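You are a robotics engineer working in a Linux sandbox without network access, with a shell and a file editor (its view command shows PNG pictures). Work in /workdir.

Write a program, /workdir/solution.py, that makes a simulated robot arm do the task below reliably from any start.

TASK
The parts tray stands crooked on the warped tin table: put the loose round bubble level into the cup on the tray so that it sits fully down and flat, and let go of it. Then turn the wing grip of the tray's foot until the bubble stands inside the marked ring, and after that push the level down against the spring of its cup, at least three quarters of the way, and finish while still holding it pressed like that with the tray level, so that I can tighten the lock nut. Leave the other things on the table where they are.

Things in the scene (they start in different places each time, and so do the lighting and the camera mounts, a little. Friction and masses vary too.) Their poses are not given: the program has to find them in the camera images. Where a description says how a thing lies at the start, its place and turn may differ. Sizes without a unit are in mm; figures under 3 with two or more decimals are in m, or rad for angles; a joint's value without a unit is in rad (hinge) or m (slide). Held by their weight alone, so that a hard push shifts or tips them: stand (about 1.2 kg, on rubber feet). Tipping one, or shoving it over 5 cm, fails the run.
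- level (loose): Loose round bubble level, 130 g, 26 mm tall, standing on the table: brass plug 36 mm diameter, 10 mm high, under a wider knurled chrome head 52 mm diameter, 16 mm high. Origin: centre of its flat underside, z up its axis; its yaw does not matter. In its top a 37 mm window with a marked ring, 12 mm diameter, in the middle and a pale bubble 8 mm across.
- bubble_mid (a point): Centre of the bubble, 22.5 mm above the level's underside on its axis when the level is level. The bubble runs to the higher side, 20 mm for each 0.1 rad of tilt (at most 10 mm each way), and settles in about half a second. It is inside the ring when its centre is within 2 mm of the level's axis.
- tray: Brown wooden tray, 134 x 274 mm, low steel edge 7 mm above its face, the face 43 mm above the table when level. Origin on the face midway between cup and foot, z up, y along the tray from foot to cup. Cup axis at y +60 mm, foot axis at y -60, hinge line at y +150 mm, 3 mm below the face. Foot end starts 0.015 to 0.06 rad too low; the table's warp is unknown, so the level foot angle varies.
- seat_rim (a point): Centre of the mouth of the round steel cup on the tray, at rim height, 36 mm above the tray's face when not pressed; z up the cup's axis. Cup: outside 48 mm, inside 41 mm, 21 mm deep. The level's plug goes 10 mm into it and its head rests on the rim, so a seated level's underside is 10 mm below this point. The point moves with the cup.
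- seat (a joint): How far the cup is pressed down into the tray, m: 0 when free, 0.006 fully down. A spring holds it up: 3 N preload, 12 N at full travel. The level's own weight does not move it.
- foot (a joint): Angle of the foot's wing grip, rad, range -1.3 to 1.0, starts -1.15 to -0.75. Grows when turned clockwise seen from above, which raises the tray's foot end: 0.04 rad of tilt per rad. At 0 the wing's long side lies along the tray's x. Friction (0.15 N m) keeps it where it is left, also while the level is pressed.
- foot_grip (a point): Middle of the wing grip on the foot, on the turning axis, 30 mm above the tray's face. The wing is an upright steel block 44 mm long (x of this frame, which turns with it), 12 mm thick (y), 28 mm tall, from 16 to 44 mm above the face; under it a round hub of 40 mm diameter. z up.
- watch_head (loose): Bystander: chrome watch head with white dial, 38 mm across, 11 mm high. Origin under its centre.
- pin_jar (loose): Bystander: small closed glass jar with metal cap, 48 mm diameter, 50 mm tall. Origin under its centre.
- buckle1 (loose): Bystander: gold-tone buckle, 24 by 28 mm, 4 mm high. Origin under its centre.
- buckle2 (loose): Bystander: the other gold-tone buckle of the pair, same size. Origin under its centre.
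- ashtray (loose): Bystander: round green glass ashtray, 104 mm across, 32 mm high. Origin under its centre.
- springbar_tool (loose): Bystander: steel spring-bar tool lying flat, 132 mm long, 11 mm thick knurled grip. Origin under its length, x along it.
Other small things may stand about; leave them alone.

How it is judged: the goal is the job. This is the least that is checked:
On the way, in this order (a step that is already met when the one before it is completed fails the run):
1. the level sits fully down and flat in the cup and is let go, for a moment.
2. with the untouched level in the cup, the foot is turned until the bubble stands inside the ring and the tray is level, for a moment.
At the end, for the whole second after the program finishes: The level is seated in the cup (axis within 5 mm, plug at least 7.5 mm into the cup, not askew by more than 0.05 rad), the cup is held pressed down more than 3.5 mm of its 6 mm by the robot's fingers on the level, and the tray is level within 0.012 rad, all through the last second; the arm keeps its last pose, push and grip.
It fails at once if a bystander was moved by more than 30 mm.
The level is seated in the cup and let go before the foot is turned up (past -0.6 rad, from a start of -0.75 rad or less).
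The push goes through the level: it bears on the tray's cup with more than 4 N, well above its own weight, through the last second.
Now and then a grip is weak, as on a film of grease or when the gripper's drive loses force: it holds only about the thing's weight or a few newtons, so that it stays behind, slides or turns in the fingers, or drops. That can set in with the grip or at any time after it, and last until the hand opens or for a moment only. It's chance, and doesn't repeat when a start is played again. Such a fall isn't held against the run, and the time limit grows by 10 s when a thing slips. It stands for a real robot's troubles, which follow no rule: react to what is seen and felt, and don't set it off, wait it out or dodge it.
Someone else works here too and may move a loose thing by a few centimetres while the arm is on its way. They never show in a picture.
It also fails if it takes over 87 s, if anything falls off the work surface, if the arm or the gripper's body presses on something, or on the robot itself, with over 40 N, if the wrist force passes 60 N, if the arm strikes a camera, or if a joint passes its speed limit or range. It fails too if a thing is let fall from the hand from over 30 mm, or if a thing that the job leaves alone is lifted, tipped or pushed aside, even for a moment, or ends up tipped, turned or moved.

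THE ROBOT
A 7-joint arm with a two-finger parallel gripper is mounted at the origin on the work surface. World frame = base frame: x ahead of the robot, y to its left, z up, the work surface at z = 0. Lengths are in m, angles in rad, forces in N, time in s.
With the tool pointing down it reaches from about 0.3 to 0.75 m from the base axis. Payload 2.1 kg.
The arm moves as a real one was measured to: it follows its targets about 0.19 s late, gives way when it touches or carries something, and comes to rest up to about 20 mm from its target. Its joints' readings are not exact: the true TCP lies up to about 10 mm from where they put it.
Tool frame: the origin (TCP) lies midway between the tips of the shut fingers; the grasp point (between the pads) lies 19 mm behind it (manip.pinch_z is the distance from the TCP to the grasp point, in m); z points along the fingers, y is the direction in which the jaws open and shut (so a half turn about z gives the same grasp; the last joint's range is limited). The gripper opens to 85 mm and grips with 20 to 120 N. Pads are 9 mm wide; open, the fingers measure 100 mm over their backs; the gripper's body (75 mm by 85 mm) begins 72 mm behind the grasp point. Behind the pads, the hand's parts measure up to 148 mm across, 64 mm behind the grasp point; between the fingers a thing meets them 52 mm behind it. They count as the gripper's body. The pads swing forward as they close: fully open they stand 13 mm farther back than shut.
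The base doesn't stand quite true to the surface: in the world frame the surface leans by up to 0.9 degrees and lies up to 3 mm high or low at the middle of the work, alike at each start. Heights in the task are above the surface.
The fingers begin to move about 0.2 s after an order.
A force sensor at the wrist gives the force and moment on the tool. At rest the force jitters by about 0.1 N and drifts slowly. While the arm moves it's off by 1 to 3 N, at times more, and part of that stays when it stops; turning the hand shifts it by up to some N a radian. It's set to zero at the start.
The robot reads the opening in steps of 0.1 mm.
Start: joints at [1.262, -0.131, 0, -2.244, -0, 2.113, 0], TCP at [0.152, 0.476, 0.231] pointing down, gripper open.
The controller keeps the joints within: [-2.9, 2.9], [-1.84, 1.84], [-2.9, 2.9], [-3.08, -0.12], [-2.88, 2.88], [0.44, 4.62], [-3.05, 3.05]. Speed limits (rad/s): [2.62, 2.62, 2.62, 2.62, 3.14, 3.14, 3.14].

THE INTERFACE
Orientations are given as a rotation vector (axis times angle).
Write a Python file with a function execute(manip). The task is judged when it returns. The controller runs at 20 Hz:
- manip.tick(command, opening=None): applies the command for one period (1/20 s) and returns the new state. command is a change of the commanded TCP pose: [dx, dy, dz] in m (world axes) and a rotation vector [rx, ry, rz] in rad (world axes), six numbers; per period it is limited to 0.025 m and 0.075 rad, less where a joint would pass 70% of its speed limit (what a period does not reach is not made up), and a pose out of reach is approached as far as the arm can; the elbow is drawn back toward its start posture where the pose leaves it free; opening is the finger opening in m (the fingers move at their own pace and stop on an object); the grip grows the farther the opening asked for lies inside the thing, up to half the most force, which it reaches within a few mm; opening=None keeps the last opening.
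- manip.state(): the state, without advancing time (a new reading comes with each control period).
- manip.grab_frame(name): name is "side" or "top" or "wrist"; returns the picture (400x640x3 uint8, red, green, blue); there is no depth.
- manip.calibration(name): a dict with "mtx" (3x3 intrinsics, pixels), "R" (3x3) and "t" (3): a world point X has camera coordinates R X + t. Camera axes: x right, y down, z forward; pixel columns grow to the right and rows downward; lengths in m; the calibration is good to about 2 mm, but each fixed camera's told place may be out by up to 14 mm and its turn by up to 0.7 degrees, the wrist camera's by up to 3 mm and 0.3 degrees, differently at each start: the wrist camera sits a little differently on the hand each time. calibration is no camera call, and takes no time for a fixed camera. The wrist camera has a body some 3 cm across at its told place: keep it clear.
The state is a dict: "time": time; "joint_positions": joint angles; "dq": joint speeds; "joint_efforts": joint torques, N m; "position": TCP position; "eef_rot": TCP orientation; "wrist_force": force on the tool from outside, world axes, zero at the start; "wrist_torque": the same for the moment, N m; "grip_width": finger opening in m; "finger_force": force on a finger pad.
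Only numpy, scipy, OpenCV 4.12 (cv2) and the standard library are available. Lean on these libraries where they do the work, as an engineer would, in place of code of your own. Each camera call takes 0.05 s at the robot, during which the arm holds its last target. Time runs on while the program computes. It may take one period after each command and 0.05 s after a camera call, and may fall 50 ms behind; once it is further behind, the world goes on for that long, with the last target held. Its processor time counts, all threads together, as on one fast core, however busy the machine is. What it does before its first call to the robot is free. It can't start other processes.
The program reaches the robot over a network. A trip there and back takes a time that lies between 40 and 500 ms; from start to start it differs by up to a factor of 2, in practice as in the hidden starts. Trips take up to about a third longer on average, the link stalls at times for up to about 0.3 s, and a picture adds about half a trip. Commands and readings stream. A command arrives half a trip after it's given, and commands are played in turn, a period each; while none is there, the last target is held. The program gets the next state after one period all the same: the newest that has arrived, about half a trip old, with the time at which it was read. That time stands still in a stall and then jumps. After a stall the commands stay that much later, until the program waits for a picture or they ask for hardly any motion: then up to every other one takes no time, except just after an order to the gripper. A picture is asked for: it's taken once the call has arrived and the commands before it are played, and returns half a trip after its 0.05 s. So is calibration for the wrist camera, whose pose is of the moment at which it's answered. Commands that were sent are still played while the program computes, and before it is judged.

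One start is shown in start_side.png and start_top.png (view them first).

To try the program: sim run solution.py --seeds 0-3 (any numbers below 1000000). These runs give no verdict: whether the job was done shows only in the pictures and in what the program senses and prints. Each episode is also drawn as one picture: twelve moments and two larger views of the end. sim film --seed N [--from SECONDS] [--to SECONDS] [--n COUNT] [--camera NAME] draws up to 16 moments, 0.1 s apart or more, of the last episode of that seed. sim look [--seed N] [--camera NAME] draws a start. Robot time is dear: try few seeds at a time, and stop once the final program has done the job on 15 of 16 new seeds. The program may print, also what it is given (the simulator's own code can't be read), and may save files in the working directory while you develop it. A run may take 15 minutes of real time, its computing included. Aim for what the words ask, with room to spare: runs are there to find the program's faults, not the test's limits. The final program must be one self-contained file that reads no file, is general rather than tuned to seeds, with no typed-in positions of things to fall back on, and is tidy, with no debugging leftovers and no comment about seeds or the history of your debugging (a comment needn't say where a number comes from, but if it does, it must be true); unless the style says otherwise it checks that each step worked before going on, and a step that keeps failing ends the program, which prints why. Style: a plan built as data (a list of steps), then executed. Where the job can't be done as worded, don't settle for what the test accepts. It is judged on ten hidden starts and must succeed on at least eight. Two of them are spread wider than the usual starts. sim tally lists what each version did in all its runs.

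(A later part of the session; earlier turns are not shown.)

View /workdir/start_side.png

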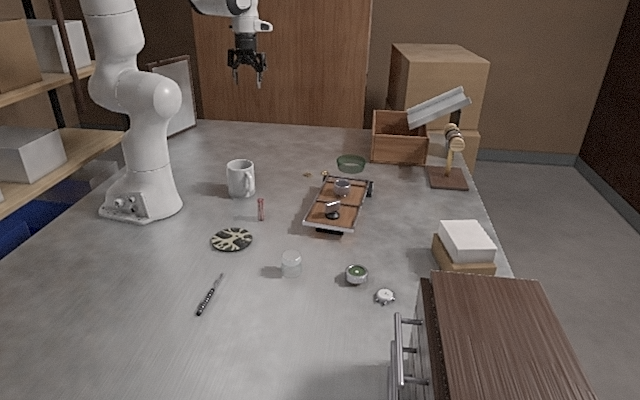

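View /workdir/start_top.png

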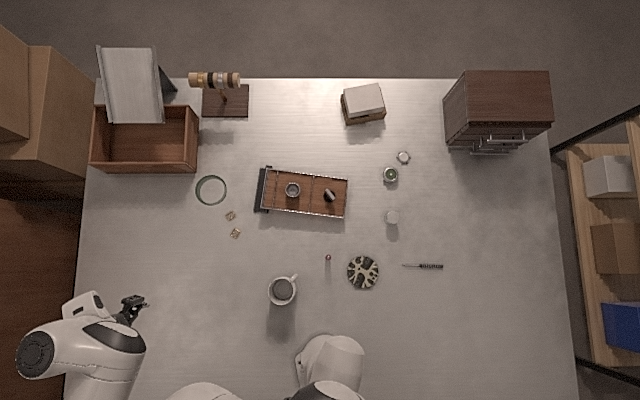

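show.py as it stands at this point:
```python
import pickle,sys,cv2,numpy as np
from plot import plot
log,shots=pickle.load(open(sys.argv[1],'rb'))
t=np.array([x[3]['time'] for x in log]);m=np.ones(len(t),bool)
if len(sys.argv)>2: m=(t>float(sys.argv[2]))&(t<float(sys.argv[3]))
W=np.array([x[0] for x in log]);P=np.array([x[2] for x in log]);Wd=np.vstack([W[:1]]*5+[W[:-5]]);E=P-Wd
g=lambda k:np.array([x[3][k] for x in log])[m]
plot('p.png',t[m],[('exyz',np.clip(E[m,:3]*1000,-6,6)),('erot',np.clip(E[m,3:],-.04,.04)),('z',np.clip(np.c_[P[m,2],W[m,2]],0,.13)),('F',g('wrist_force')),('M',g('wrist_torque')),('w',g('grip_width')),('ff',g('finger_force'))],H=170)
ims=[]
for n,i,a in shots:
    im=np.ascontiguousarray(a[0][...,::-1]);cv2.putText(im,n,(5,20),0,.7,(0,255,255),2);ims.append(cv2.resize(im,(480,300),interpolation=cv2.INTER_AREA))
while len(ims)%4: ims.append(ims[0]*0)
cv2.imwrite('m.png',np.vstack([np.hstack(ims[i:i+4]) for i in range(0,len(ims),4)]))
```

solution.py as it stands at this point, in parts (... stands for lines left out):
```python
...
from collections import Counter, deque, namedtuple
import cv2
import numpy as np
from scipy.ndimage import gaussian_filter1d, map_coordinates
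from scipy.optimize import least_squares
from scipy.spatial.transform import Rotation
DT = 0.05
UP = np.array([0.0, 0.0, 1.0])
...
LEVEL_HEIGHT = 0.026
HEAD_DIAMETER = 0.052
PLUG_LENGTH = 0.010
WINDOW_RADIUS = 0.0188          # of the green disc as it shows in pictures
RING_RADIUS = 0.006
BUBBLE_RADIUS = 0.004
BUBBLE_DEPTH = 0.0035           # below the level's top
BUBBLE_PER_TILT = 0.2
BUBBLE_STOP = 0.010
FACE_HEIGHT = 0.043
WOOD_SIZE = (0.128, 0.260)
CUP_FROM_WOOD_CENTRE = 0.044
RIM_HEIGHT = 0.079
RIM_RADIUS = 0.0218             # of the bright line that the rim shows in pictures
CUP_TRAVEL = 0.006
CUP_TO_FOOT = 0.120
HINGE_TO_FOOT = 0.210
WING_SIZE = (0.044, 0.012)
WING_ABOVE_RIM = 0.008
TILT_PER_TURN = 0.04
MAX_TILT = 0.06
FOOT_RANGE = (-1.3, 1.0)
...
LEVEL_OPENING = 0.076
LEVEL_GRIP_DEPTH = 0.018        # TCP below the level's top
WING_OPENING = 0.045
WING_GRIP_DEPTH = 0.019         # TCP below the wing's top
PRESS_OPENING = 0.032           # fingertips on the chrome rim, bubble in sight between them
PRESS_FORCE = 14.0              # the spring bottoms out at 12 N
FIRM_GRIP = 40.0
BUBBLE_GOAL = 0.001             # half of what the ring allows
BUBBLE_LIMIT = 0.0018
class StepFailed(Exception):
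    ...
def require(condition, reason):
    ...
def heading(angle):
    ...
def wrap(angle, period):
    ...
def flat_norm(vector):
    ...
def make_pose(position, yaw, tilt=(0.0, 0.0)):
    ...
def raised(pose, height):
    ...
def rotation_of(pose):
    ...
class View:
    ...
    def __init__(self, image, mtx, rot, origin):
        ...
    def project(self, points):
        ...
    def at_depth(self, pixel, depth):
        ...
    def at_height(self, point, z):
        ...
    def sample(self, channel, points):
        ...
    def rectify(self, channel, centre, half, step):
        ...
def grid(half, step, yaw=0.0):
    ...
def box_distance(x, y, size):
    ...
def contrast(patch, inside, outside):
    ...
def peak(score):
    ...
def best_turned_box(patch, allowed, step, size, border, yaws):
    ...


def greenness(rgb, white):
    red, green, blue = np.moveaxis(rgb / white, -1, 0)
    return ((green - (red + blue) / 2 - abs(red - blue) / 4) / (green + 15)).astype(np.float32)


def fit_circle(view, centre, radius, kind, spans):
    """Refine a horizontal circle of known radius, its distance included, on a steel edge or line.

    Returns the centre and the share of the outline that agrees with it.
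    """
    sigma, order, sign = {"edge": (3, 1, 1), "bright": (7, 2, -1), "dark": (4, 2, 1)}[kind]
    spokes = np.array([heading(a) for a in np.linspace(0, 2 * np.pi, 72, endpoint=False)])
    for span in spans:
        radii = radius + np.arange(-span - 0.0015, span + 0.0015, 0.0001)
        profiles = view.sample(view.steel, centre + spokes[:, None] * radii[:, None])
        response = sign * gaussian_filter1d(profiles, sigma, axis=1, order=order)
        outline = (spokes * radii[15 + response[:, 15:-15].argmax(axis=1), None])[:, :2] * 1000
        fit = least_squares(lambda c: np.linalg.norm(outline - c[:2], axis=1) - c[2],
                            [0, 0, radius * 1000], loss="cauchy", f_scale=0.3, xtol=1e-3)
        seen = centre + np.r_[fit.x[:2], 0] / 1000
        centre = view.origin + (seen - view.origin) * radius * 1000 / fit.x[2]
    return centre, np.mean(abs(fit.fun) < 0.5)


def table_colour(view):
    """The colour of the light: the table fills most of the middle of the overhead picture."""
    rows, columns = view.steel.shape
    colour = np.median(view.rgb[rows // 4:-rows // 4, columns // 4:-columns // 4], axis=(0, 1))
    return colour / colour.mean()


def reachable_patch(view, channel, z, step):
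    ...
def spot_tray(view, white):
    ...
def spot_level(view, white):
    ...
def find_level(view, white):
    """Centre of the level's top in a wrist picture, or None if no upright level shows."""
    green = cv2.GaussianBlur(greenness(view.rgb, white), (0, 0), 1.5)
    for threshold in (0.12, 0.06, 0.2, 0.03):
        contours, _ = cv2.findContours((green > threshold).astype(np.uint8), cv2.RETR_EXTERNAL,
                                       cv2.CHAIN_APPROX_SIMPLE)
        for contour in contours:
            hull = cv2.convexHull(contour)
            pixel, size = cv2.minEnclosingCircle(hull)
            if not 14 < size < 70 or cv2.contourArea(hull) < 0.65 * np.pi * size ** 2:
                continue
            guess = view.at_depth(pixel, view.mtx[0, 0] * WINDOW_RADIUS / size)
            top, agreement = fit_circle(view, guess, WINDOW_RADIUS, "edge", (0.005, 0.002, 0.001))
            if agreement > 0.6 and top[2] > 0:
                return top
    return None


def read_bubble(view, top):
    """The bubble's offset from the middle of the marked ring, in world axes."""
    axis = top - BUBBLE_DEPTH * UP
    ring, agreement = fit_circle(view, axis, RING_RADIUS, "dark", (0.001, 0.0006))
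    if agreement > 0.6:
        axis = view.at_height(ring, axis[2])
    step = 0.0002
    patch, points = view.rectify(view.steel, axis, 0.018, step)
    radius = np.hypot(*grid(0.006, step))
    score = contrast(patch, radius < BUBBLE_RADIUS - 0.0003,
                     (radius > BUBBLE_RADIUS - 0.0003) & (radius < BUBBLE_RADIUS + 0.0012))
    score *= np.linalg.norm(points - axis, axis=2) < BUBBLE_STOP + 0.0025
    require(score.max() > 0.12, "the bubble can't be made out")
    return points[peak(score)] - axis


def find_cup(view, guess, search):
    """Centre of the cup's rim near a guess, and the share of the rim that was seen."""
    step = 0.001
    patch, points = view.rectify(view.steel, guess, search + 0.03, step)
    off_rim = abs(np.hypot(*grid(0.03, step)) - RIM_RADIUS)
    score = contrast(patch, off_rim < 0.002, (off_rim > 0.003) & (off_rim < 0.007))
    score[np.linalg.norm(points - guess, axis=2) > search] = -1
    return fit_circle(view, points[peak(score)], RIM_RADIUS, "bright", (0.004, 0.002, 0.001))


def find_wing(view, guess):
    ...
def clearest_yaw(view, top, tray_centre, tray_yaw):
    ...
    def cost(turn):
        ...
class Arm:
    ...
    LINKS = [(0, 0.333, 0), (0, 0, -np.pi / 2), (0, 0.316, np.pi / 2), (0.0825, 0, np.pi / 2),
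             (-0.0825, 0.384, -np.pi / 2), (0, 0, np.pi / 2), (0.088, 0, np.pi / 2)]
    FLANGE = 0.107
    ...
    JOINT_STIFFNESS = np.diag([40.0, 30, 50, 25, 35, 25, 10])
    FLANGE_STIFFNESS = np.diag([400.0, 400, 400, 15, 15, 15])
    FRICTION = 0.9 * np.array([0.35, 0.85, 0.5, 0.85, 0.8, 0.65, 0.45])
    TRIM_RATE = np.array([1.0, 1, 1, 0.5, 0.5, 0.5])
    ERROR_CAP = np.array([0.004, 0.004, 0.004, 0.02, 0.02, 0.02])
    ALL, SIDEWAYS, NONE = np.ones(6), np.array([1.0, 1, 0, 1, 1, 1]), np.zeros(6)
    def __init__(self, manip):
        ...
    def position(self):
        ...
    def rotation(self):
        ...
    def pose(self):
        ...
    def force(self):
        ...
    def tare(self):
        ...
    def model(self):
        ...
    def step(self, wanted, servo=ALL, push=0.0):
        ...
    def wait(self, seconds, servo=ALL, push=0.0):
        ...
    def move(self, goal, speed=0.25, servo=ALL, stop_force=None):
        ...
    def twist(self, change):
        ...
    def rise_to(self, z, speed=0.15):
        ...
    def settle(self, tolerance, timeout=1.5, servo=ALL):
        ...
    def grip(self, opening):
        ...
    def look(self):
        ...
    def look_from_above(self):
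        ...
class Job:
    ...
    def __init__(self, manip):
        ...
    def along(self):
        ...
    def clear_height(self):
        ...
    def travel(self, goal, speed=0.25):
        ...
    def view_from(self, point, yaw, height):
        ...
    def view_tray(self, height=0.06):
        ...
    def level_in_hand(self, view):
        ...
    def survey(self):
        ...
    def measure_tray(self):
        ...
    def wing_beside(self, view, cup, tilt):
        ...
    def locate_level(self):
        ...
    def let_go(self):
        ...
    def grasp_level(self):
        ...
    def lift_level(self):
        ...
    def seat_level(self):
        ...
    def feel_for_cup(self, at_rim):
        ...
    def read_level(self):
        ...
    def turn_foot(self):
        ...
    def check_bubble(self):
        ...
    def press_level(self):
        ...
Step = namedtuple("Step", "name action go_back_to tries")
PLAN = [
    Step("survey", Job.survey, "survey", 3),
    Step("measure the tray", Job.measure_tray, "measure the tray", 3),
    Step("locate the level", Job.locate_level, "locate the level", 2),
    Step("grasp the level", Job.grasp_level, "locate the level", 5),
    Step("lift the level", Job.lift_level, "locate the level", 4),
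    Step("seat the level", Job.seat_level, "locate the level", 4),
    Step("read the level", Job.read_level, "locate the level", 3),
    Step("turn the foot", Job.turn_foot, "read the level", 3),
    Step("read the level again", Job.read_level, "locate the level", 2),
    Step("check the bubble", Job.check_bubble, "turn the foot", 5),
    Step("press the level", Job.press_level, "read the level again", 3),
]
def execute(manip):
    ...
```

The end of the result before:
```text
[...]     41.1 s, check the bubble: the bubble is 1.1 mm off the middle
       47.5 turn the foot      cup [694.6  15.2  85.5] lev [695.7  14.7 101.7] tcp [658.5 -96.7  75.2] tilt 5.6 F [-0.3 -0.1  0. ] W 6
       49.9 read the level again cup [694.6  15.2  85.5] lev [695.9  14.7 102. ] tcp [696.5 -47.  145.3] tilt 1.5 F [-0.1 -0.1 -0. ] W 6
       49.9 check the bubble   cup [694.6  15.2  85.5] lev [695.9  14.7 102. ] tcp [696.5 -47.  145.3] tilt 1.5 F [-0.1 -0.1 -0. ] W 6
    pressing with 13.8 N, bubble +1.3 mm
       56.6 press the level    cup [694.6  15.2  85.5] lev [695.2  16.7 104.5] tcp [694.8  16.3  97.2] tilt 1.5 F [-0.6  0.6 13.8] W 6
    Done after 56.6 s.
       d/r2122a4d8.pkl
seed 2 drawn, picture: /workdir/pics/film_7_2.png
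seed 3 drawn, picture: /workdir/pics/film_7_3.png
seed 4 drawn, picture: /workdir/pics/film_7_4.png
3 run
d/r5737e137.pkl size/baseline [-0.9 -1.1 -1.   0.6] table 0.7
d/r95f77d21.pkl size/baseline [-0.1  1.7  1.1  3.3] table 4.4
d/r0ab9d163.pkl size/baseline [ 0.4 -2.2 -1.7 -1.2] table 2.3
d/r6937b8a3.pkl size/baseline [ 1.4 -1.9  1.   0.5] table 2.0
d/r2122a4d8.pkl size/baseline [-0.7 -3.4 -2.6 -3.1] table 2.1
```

```bash
cd /workdir; cat > a10.py <<'E'
from solution import *
import pickle,sys,glob,os
np.set_printoptions(precision=1,suppress=True,linewidth=170)
for f in sorted(glob.glob('d/r*.pkl'),key=os.path.getmtime)[int(sys.argv[1]):]:
    log,shots=pickle.load(open(f,'rb'));v=View(*shots[0][2]);w=table_colour(v);c,ty=spot_tray(v,w);al=heading(ty+np.pi/2);print(f)
    for n,i,a in shots:
        v=View(*a)
        if n[:4] in('read','pres','loca'):
            t=find_level(v,w)
            if t is None: print(n,'none');continue
            b=read_bubble(v,t);s=''
            if n[:4]=='read': g,y=find_wing(v,t-.008*UP-.12*al-.6*(b@al)*UP);s='foot %.3f'%wrap(ty-y,np.pi)
            print('  %-22s along %.2f across %.2f'%(n,b@al*1000,b@heading(ty)*1000),s)
E
python3 a10.py 1; python3 show.py d/r2122a4d8.pkl 17 42
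```

View /workdir/p.png

View /workdir/m.png

```text
d/r95f77d21.pkl
  locate the level       along -1.13 across 0.30 
  locate the level       along -0.88 across 0.16 
  read the level         along 8.60 across -0.24 foot -0.996
  read the level again   along 1.02 across 0.08 foot 0.044
  read the level again   along 0.00 across 0.00 foot 0.149
  press the level        along 1.90 across -0.08 
d/r0ab9d163.pkl
  locate the level       along 0.12 across 1.01 
  read the level         along 8.96 across 0.91 foot -0.936
  read the level again   along 1.13 across 0.89 foot 0.176
  read the level again   along -0.08 across 1.00 foot 0.281
  press the level        along -0.29 across 1.18 
  press the level        along 1.13 across 0.89 
d/r6937b8a3.pkl
  locate the level       along 0.32 across 0.95 
  read the level         along 8.16 across 0.45 foot -0.866
  read the level again   along 1.33 across 0.82 foot 0.091
  read the level again   along -0.13 across 0.89 foot 0.221
  press the level        along -0.44 across 1.20 
  press the level        along 1.45 across 0.57 
d/r2122a4d8.pkl
  locate the level       along 0.32 across 0.95 
  read the level         along 9.23 across 0.51 foot -0.996
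  read the level again   along 1.14 across 0.89 foot 0.091
  read the level again   along 0.32 across 0.95 foot 0.171
  press the level        along 0.13 across 1.01 
  press the level        along 1.33 across 0.82
```

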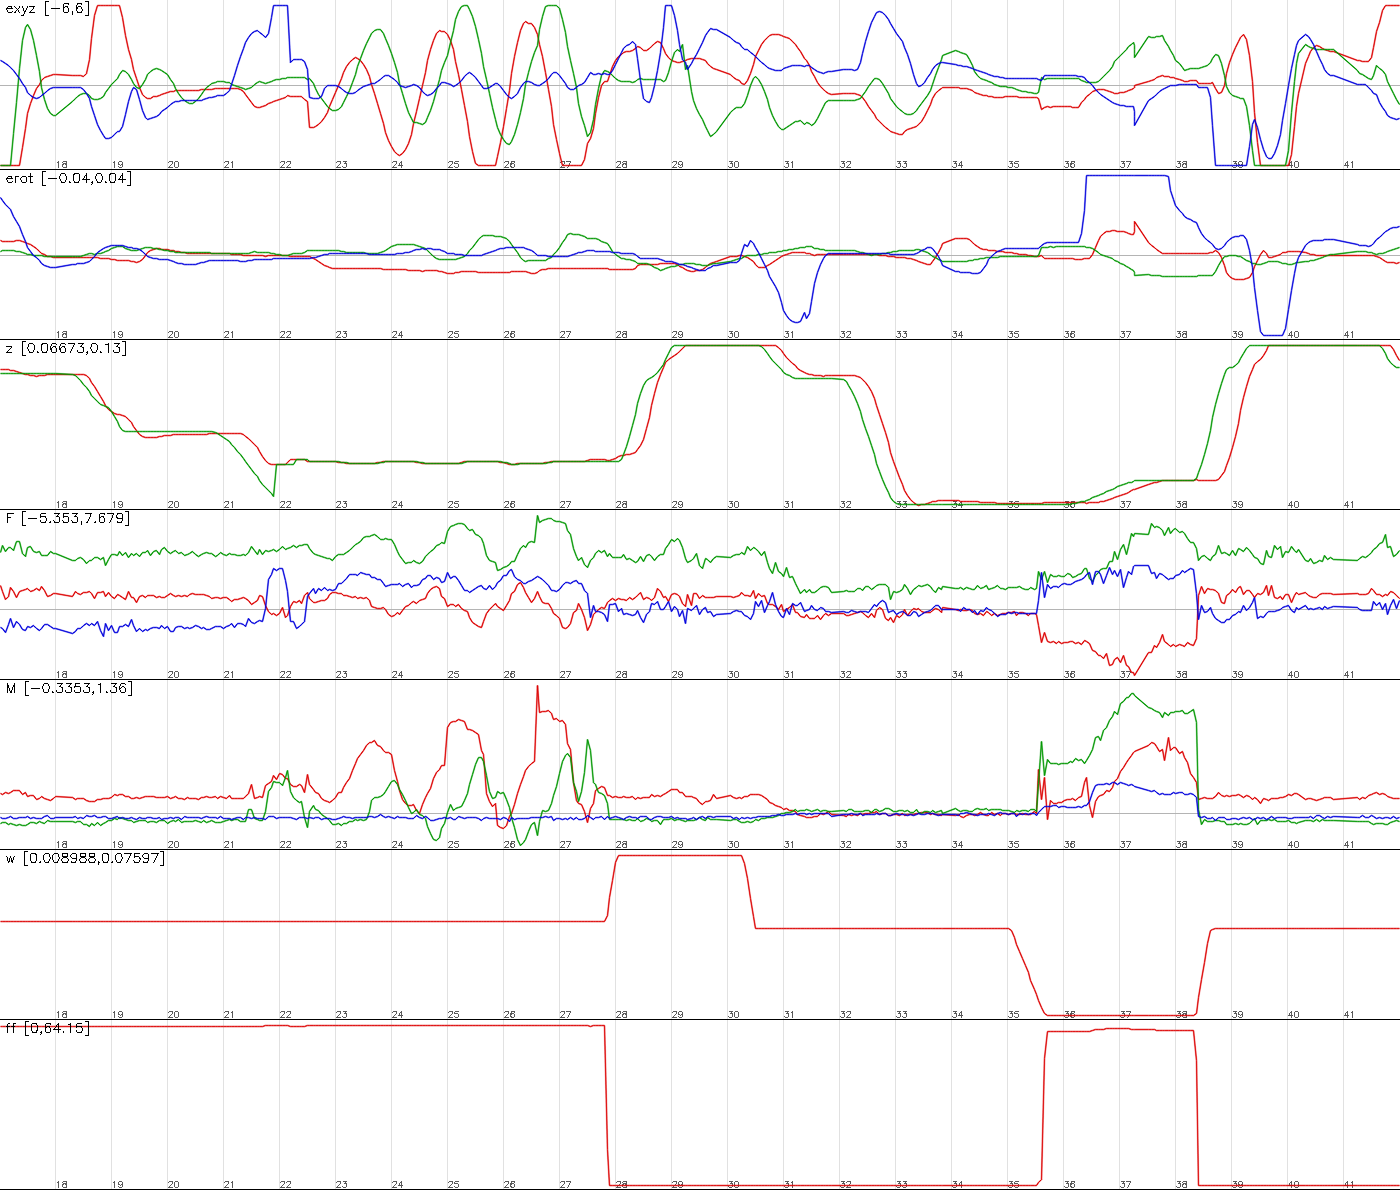

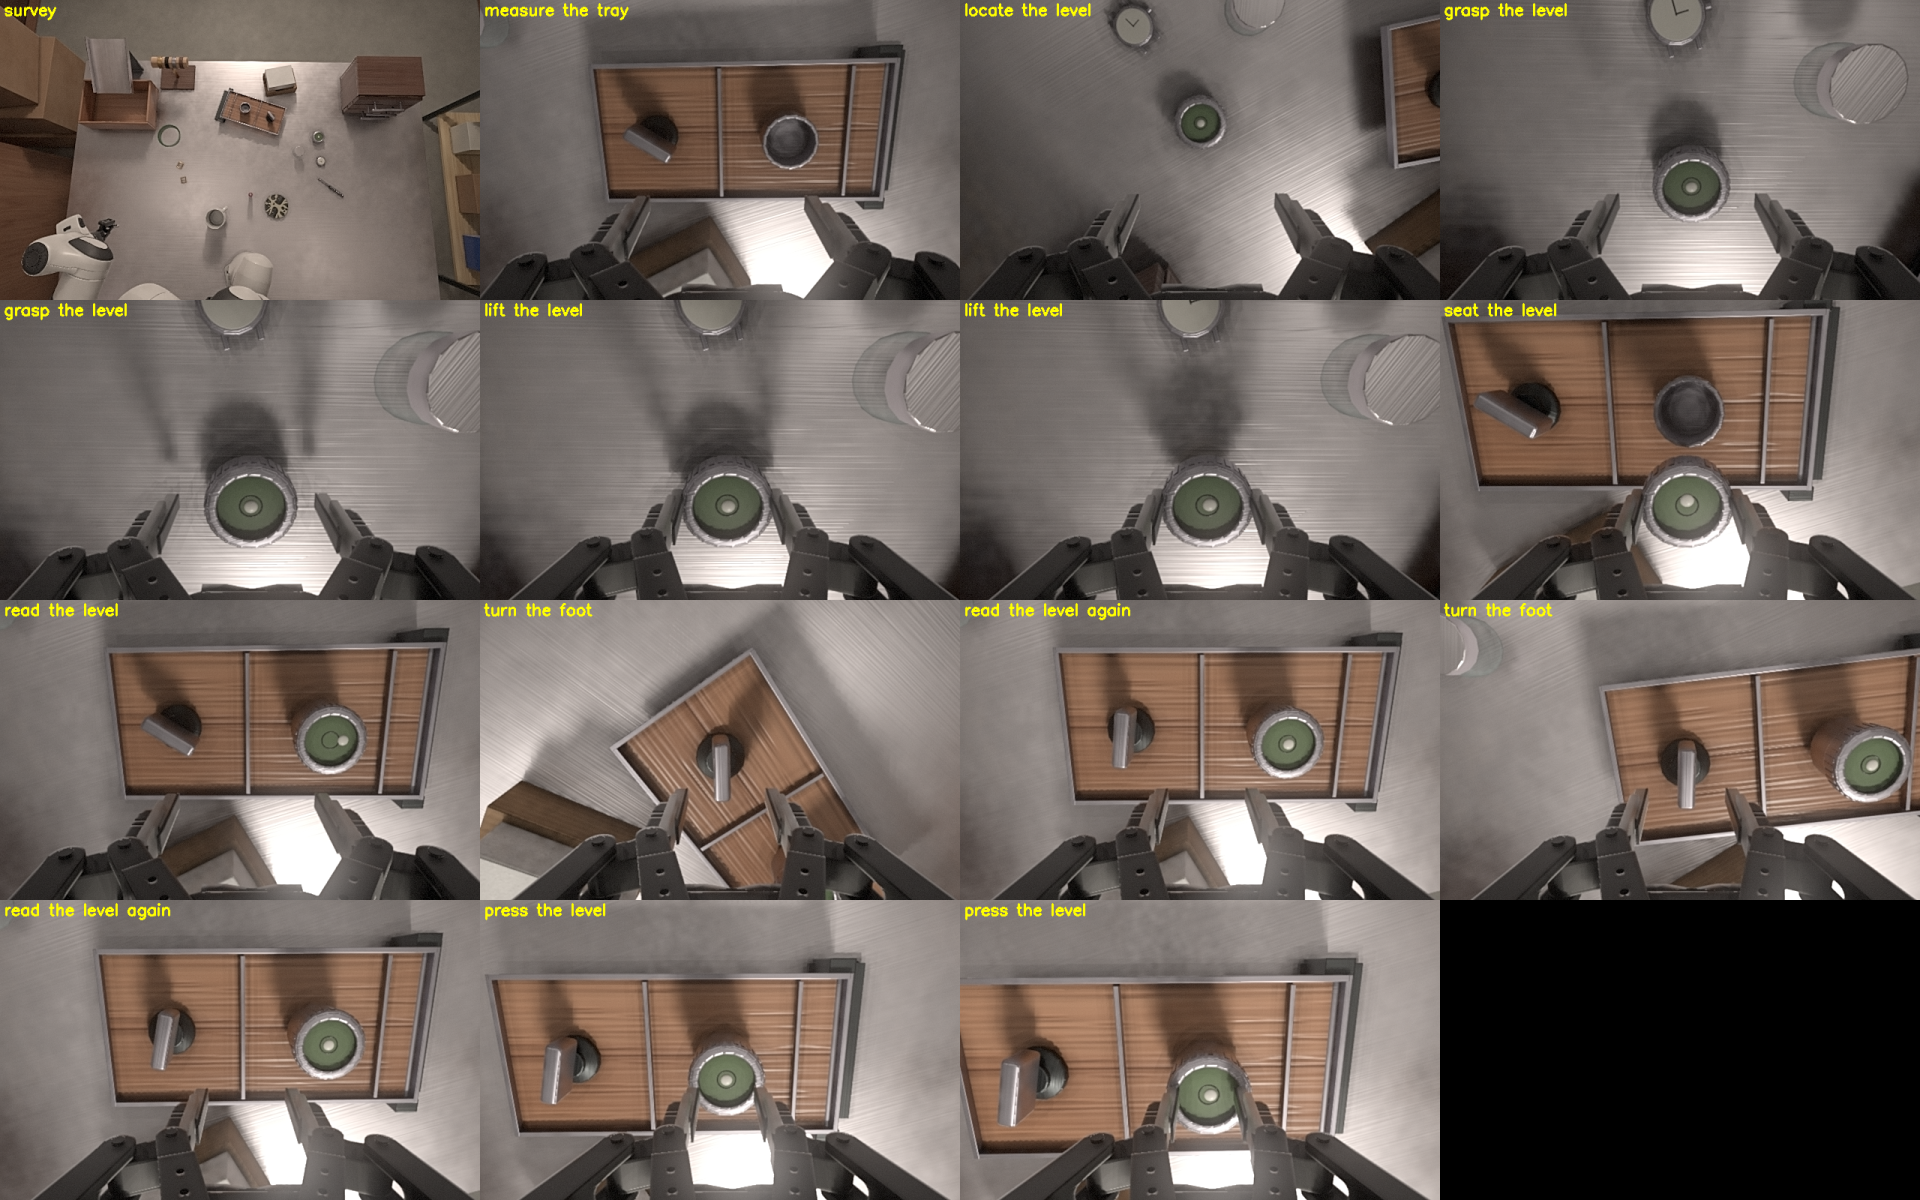

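```bash
cd /workdir; cat > a11.py <<'E'
from solution import *
import pickle,sys,glob,os
np.set_printoptions(precision=2,suppress=True,linewidth=170)
rows=[]
for f in sorted(glob.glob('d/r*.pkl'),key=os.path.getmtime)[1:]:
    log,shots=pickle.load(open(f,'rb'));v=View(*shots[0][2]);w=table_colour(v);print(f);ims=[]
    names=[s[0] for s in shots];idx=[2,4,names.index('read the level'),names.index('read the level again'),len(names)-1]
    for j in idx:
        v=View(*shots[j][2]);t=find_level(v,w);b=read_bubble(v,t);ring=fit_circle(v,t-.0035*UP,.006,'dark',(.001,.0006))[0];r=v.at_height(ring,t[2]-.0035)-t
        ray=(t-v.origin);print('  ',names[j],'ray',ray[:2]/-ray[2],'ring',r[:2]*1000,'bub',(b+r)[:2]*1000)
        x,y=grid(.022,.00012);uv=v.project(t-.0035*UP+np.dstack([x,y,0*x])).astype(np.float32);p=cv2.remap(v.rgb,uv,None,cv2.INTER_CUBIC)
        p=np.clip(p*150/np.median(p[...,1]),0,255).astype(np.uint8)[...,::-1].copy();cv2.drawMarker(p,(183,183),(0,0,255),0,8);ims.append(p)
    rows.append(np.hstack(ims))
cv2.imwrite('m.png',np.vstack(rows))
E
python3 a11.py
```

View /workdir/m.png

```text
d/r95f77d21.pkl
   locate the level ray [ 0.18 -0.17] ring [0.06 0.24] bub [ 0.66 -0.76]
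   grasp the level ray [ 0.27 -0.43] ring [ 0.22 -0.03] bub [ 0.82 -1.23]
   read the level ray [0.17 0.34] ring [0.29 0.61] bub [-2.31  8.81]
   read the level again ray [0.17 0.33] ring [0.29 0.65] bub [0.09 1.65]
   press the level ray [0.43 0.17] ring [0.31 0.36] bub [-0.29  2.16]
d/r0ab9d163.pkl
   locate the level ray [0.09 0.04] ring [-0.26 -0.02] bub [0.74 0.18]
   grasp the level ray [0.51 0.06] ring [-0.   -0.04] bub [1.2  0.16]
   read the level ray [0.25 0.3 ] ring [-0.12  0.36] bub [0.08 9.36]
   read the level again ray [0.27 0.31] ring [-0.11  0.26] bub [0.69 1.46]
   press the level ray [0.46 0.04] ring [-0.03  0.2 ] bub [0.77 1.4 ]
d/r6937b8a3.pkl
   locate the level ray [ 0.16 -0.08] ring [-0.1  -0.17] bub [ 0.9  -0.17]
   grasp the level ray [0.51 0.08] ring [0.21 0.1 ] bub [1.61 0.3 ]
   read the level ray [0.34 0.2 ] ring [0.03 0.34] bub [3.03 7.94]
   read the level again ray [0.34 0.19] ring [-0.02  0.25] bub [1.18 1.25]
   press the level ray [ 0.44 -0.11] ring [0.07 0.  ] bub [1.07 1.2 ]
d/r2122a4d8.pkl
   locate the level ray [ 0.18 -0.1 ] ring [-0.16 -0.21] bub [ 0.84 -0.21]
   grasp the level ray [0.51 0.04] ring [-0.27 -0.32] bub [ 0.93 -0.12]
   read the level ray [0.35 0.2 ] ring [-0.05  0.16] bub [3.35 8.76]
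   read the level again ray [0.35 0.19] ring [-0.09  0.16] bub [1.11 0.96]
   press the level ray [ 0.45 -0.11] ring [-0.13 -0.12] bub [1.07 0.88]
```

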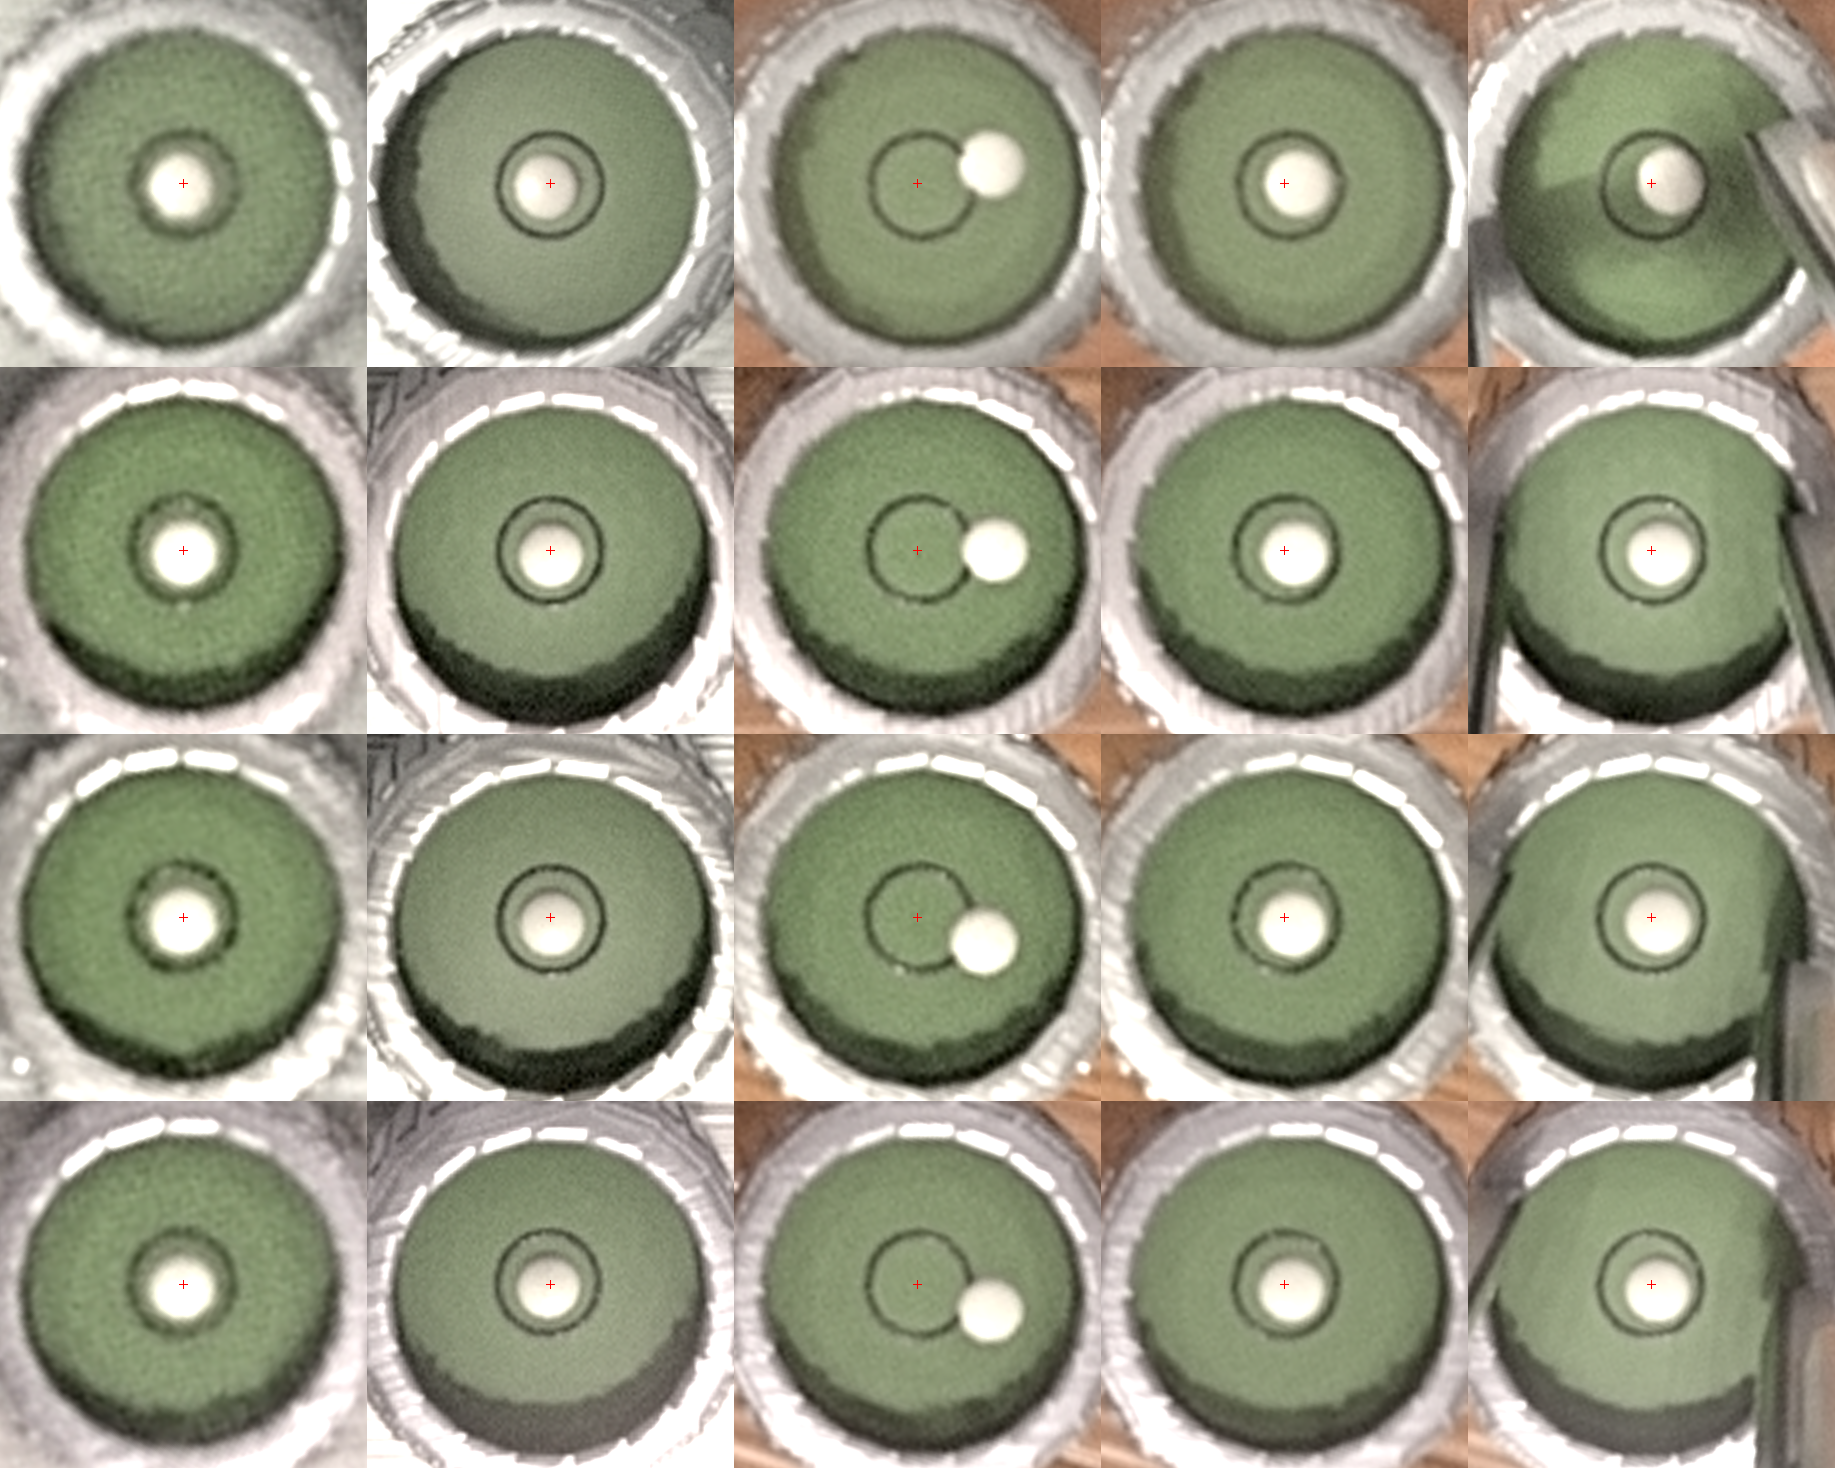

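```bash
cd /workdir; python3 - <<'E'
s=open('solution.py').read()
a=s.index("def fit_circle");b=s.index("def table_colour")
s=s[:a]+'''def fit_circle(view, centre, radius, kind, spans, floor=0.0):
    """Refine a horizontal circle of known radius, its distance included, on an edge or a line.

    Anything darker than floor is ignored. Returns the centre and the share of the outline that
    agrees with it.
    """
    sigma, order, sign = {"dark disc": (3, 1, 1), "bright disc": (2, 1, -1),
                          "dark line": (4, 2, 1), "bright line": (7, 2, -1)}[kind]
    spokes = np.array([heading(a) for a in np.linspace(0, 2 * np.pi, 72, endpoint=False)])
    for span in spans:
        radii = radius + np.arange(-span - 0.0015, span + 0.0015, 0.0001)
        profiles = view.sample(view.steel, centre + spokes[:, None] * radii[:, None])
        response = sign * gaussian_filter1d(np.maximum(profiles, floor), sigma, axis=1, order=order)
        outline = (spokes * radii[15 + response[:, 15:-15].argmax(axis=1), None])[:, :2] * 1000
        fit = least_squares(lambda c: np.linalg.norm(outline - c[:2], axis=1) - c[2],
                            [0, 0, radius * 1000], loss="cauchy", f_scale=0.3, xtol=1e-3)
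        seen = centre + np.r_[fit.x[:2], 0] / 1000
        centre = view.origin + (seen - view.origin) * radius * 1000 / fit.x[2]
    return centre, np.mean(abs(fit.fun) < 0.5)


'''+s[b:]
s=s.replace('WINDOW_RADIUS, "edge"','WINDOW_RADIUS, "dark disc"').replace('RIM_RADIUS, "bright"','RIM_RADIUS, "bright line"')
a=s.index("def read_bubble");b=s.index("def find_cup")
s=s[:a]+'''def read_bubble(view, top):
    """The bubble's offset from the middle of the marked ring, in world axes."""
    axis = top - BUBBLE_DEPTH * UP
    ring, agreement = fit_circle(view, axis, RING_RADIUS, "dark line", (0.001, 0.0006))
    if agreement > 0.6:
        axis = view.at_height(ring, axis[2])
    step = 0.0003
    patch, points = view.rectify(view.steel, axis, 0.018, step)
    from_axis = np.linalg.norm(points - axis, axis=2)
    # The dark ring would draw the fit toward it, so all that is darker than the liquid is cut off.
    liquid = np.median(patch[from_axis < 0.012])
    radius = np.hypot(*grid(0.006, step))
    score = contrast(np.maximum(patch, liquid), radius < BUBBLE_RADIUS,
                     (radius > BUBBLE_RADIUS) & (radius < BUBBLE_RADIUS + 0.0015))
    score *= from_axis < BUBBLE_STOP + 0.0025
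    bubble, agreement = fit_circle(view, points[peak(score)], BUBBLE_RADIUS, "bright disc",
                                   (0.001,), liquid)
    require(score.max() > 0.1 and agreement > 0.5, "the bubble can't be made out")
    return view.at_height(bubble, axis[2]) - axis


'''+s[b:]
open('solution.py','w').write(s)
E
sed -i "s/in('read','pres','loca')/in('read','pres','loca','gras')/" a10.py; python3 a10.py 1
```

```text
d/r95f77d21.pkl
  locate the level       along -0.67 across 0.12 
  grasp the level        along -0.63 across 0.07 
  grasp the level        along -0.69 across 0.09 
  locate the level       along -0.46 across 0.07 
  grasp the level        along -0.58 across 0.08 
  grasp the level        along -0.70 across 0.09 
  read the level         along 8.69 across -0.19 foot -0.996
  read the level again   along 1.04 across 0.05 foot 0.044
  read the level again   along 0.15 across 0.07 foot 0.149
  press the level        along 1.86 across -0.07 
d/r0ab9d163.pkl
  locate the level       along 0.09 across 0.61 
  grasp the level        along 0.08 across 0.74 
  grasp the level        along 0.05 across 0.76 
  read the level         along 8.97 across 0.81 foot -0.936
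  read the level again   along 0.95 across 0.59 foot 0.176
  read the level again   along -0.06 across 0.57 foot 0.281
  press the level        along -0.20 across 0.72 
  press the level        along 0.80 across 0.57 
d/r6937b8a3.pkl
  locate the level       along 0.28 across 0.60 
  grasp the level        along 0.31 across 0.61 
  grasp the level        along 0.37 across 0.70 
  read the level         along 8.20 across 0.38 foot -0.866
  read the level again   along 1.01 across 0.67 foot 0.091
  read the level again   along -0.19 across 0.58 foot 0.221
  press the level        along -0.23 across 0.69 
  press the level        along 0.95 across 0.31 
d/r2122a4d8.pkl
  locate the level       along 0.22 across 0.59 
  grasp the level        along 0.33 across 0.62 
  grasp the level        along 0.37 across 0.69 
  read the level         along 9.22 across 0.36 foot -0.996
  read the level again   along 0.98 across 0.62 foot 0.091
  read the level again   along 0.17 across 0.60 foot 0.171
  press the level        along 0.08 across 0.68 
  press the level        along 1.18 across 0.65
```

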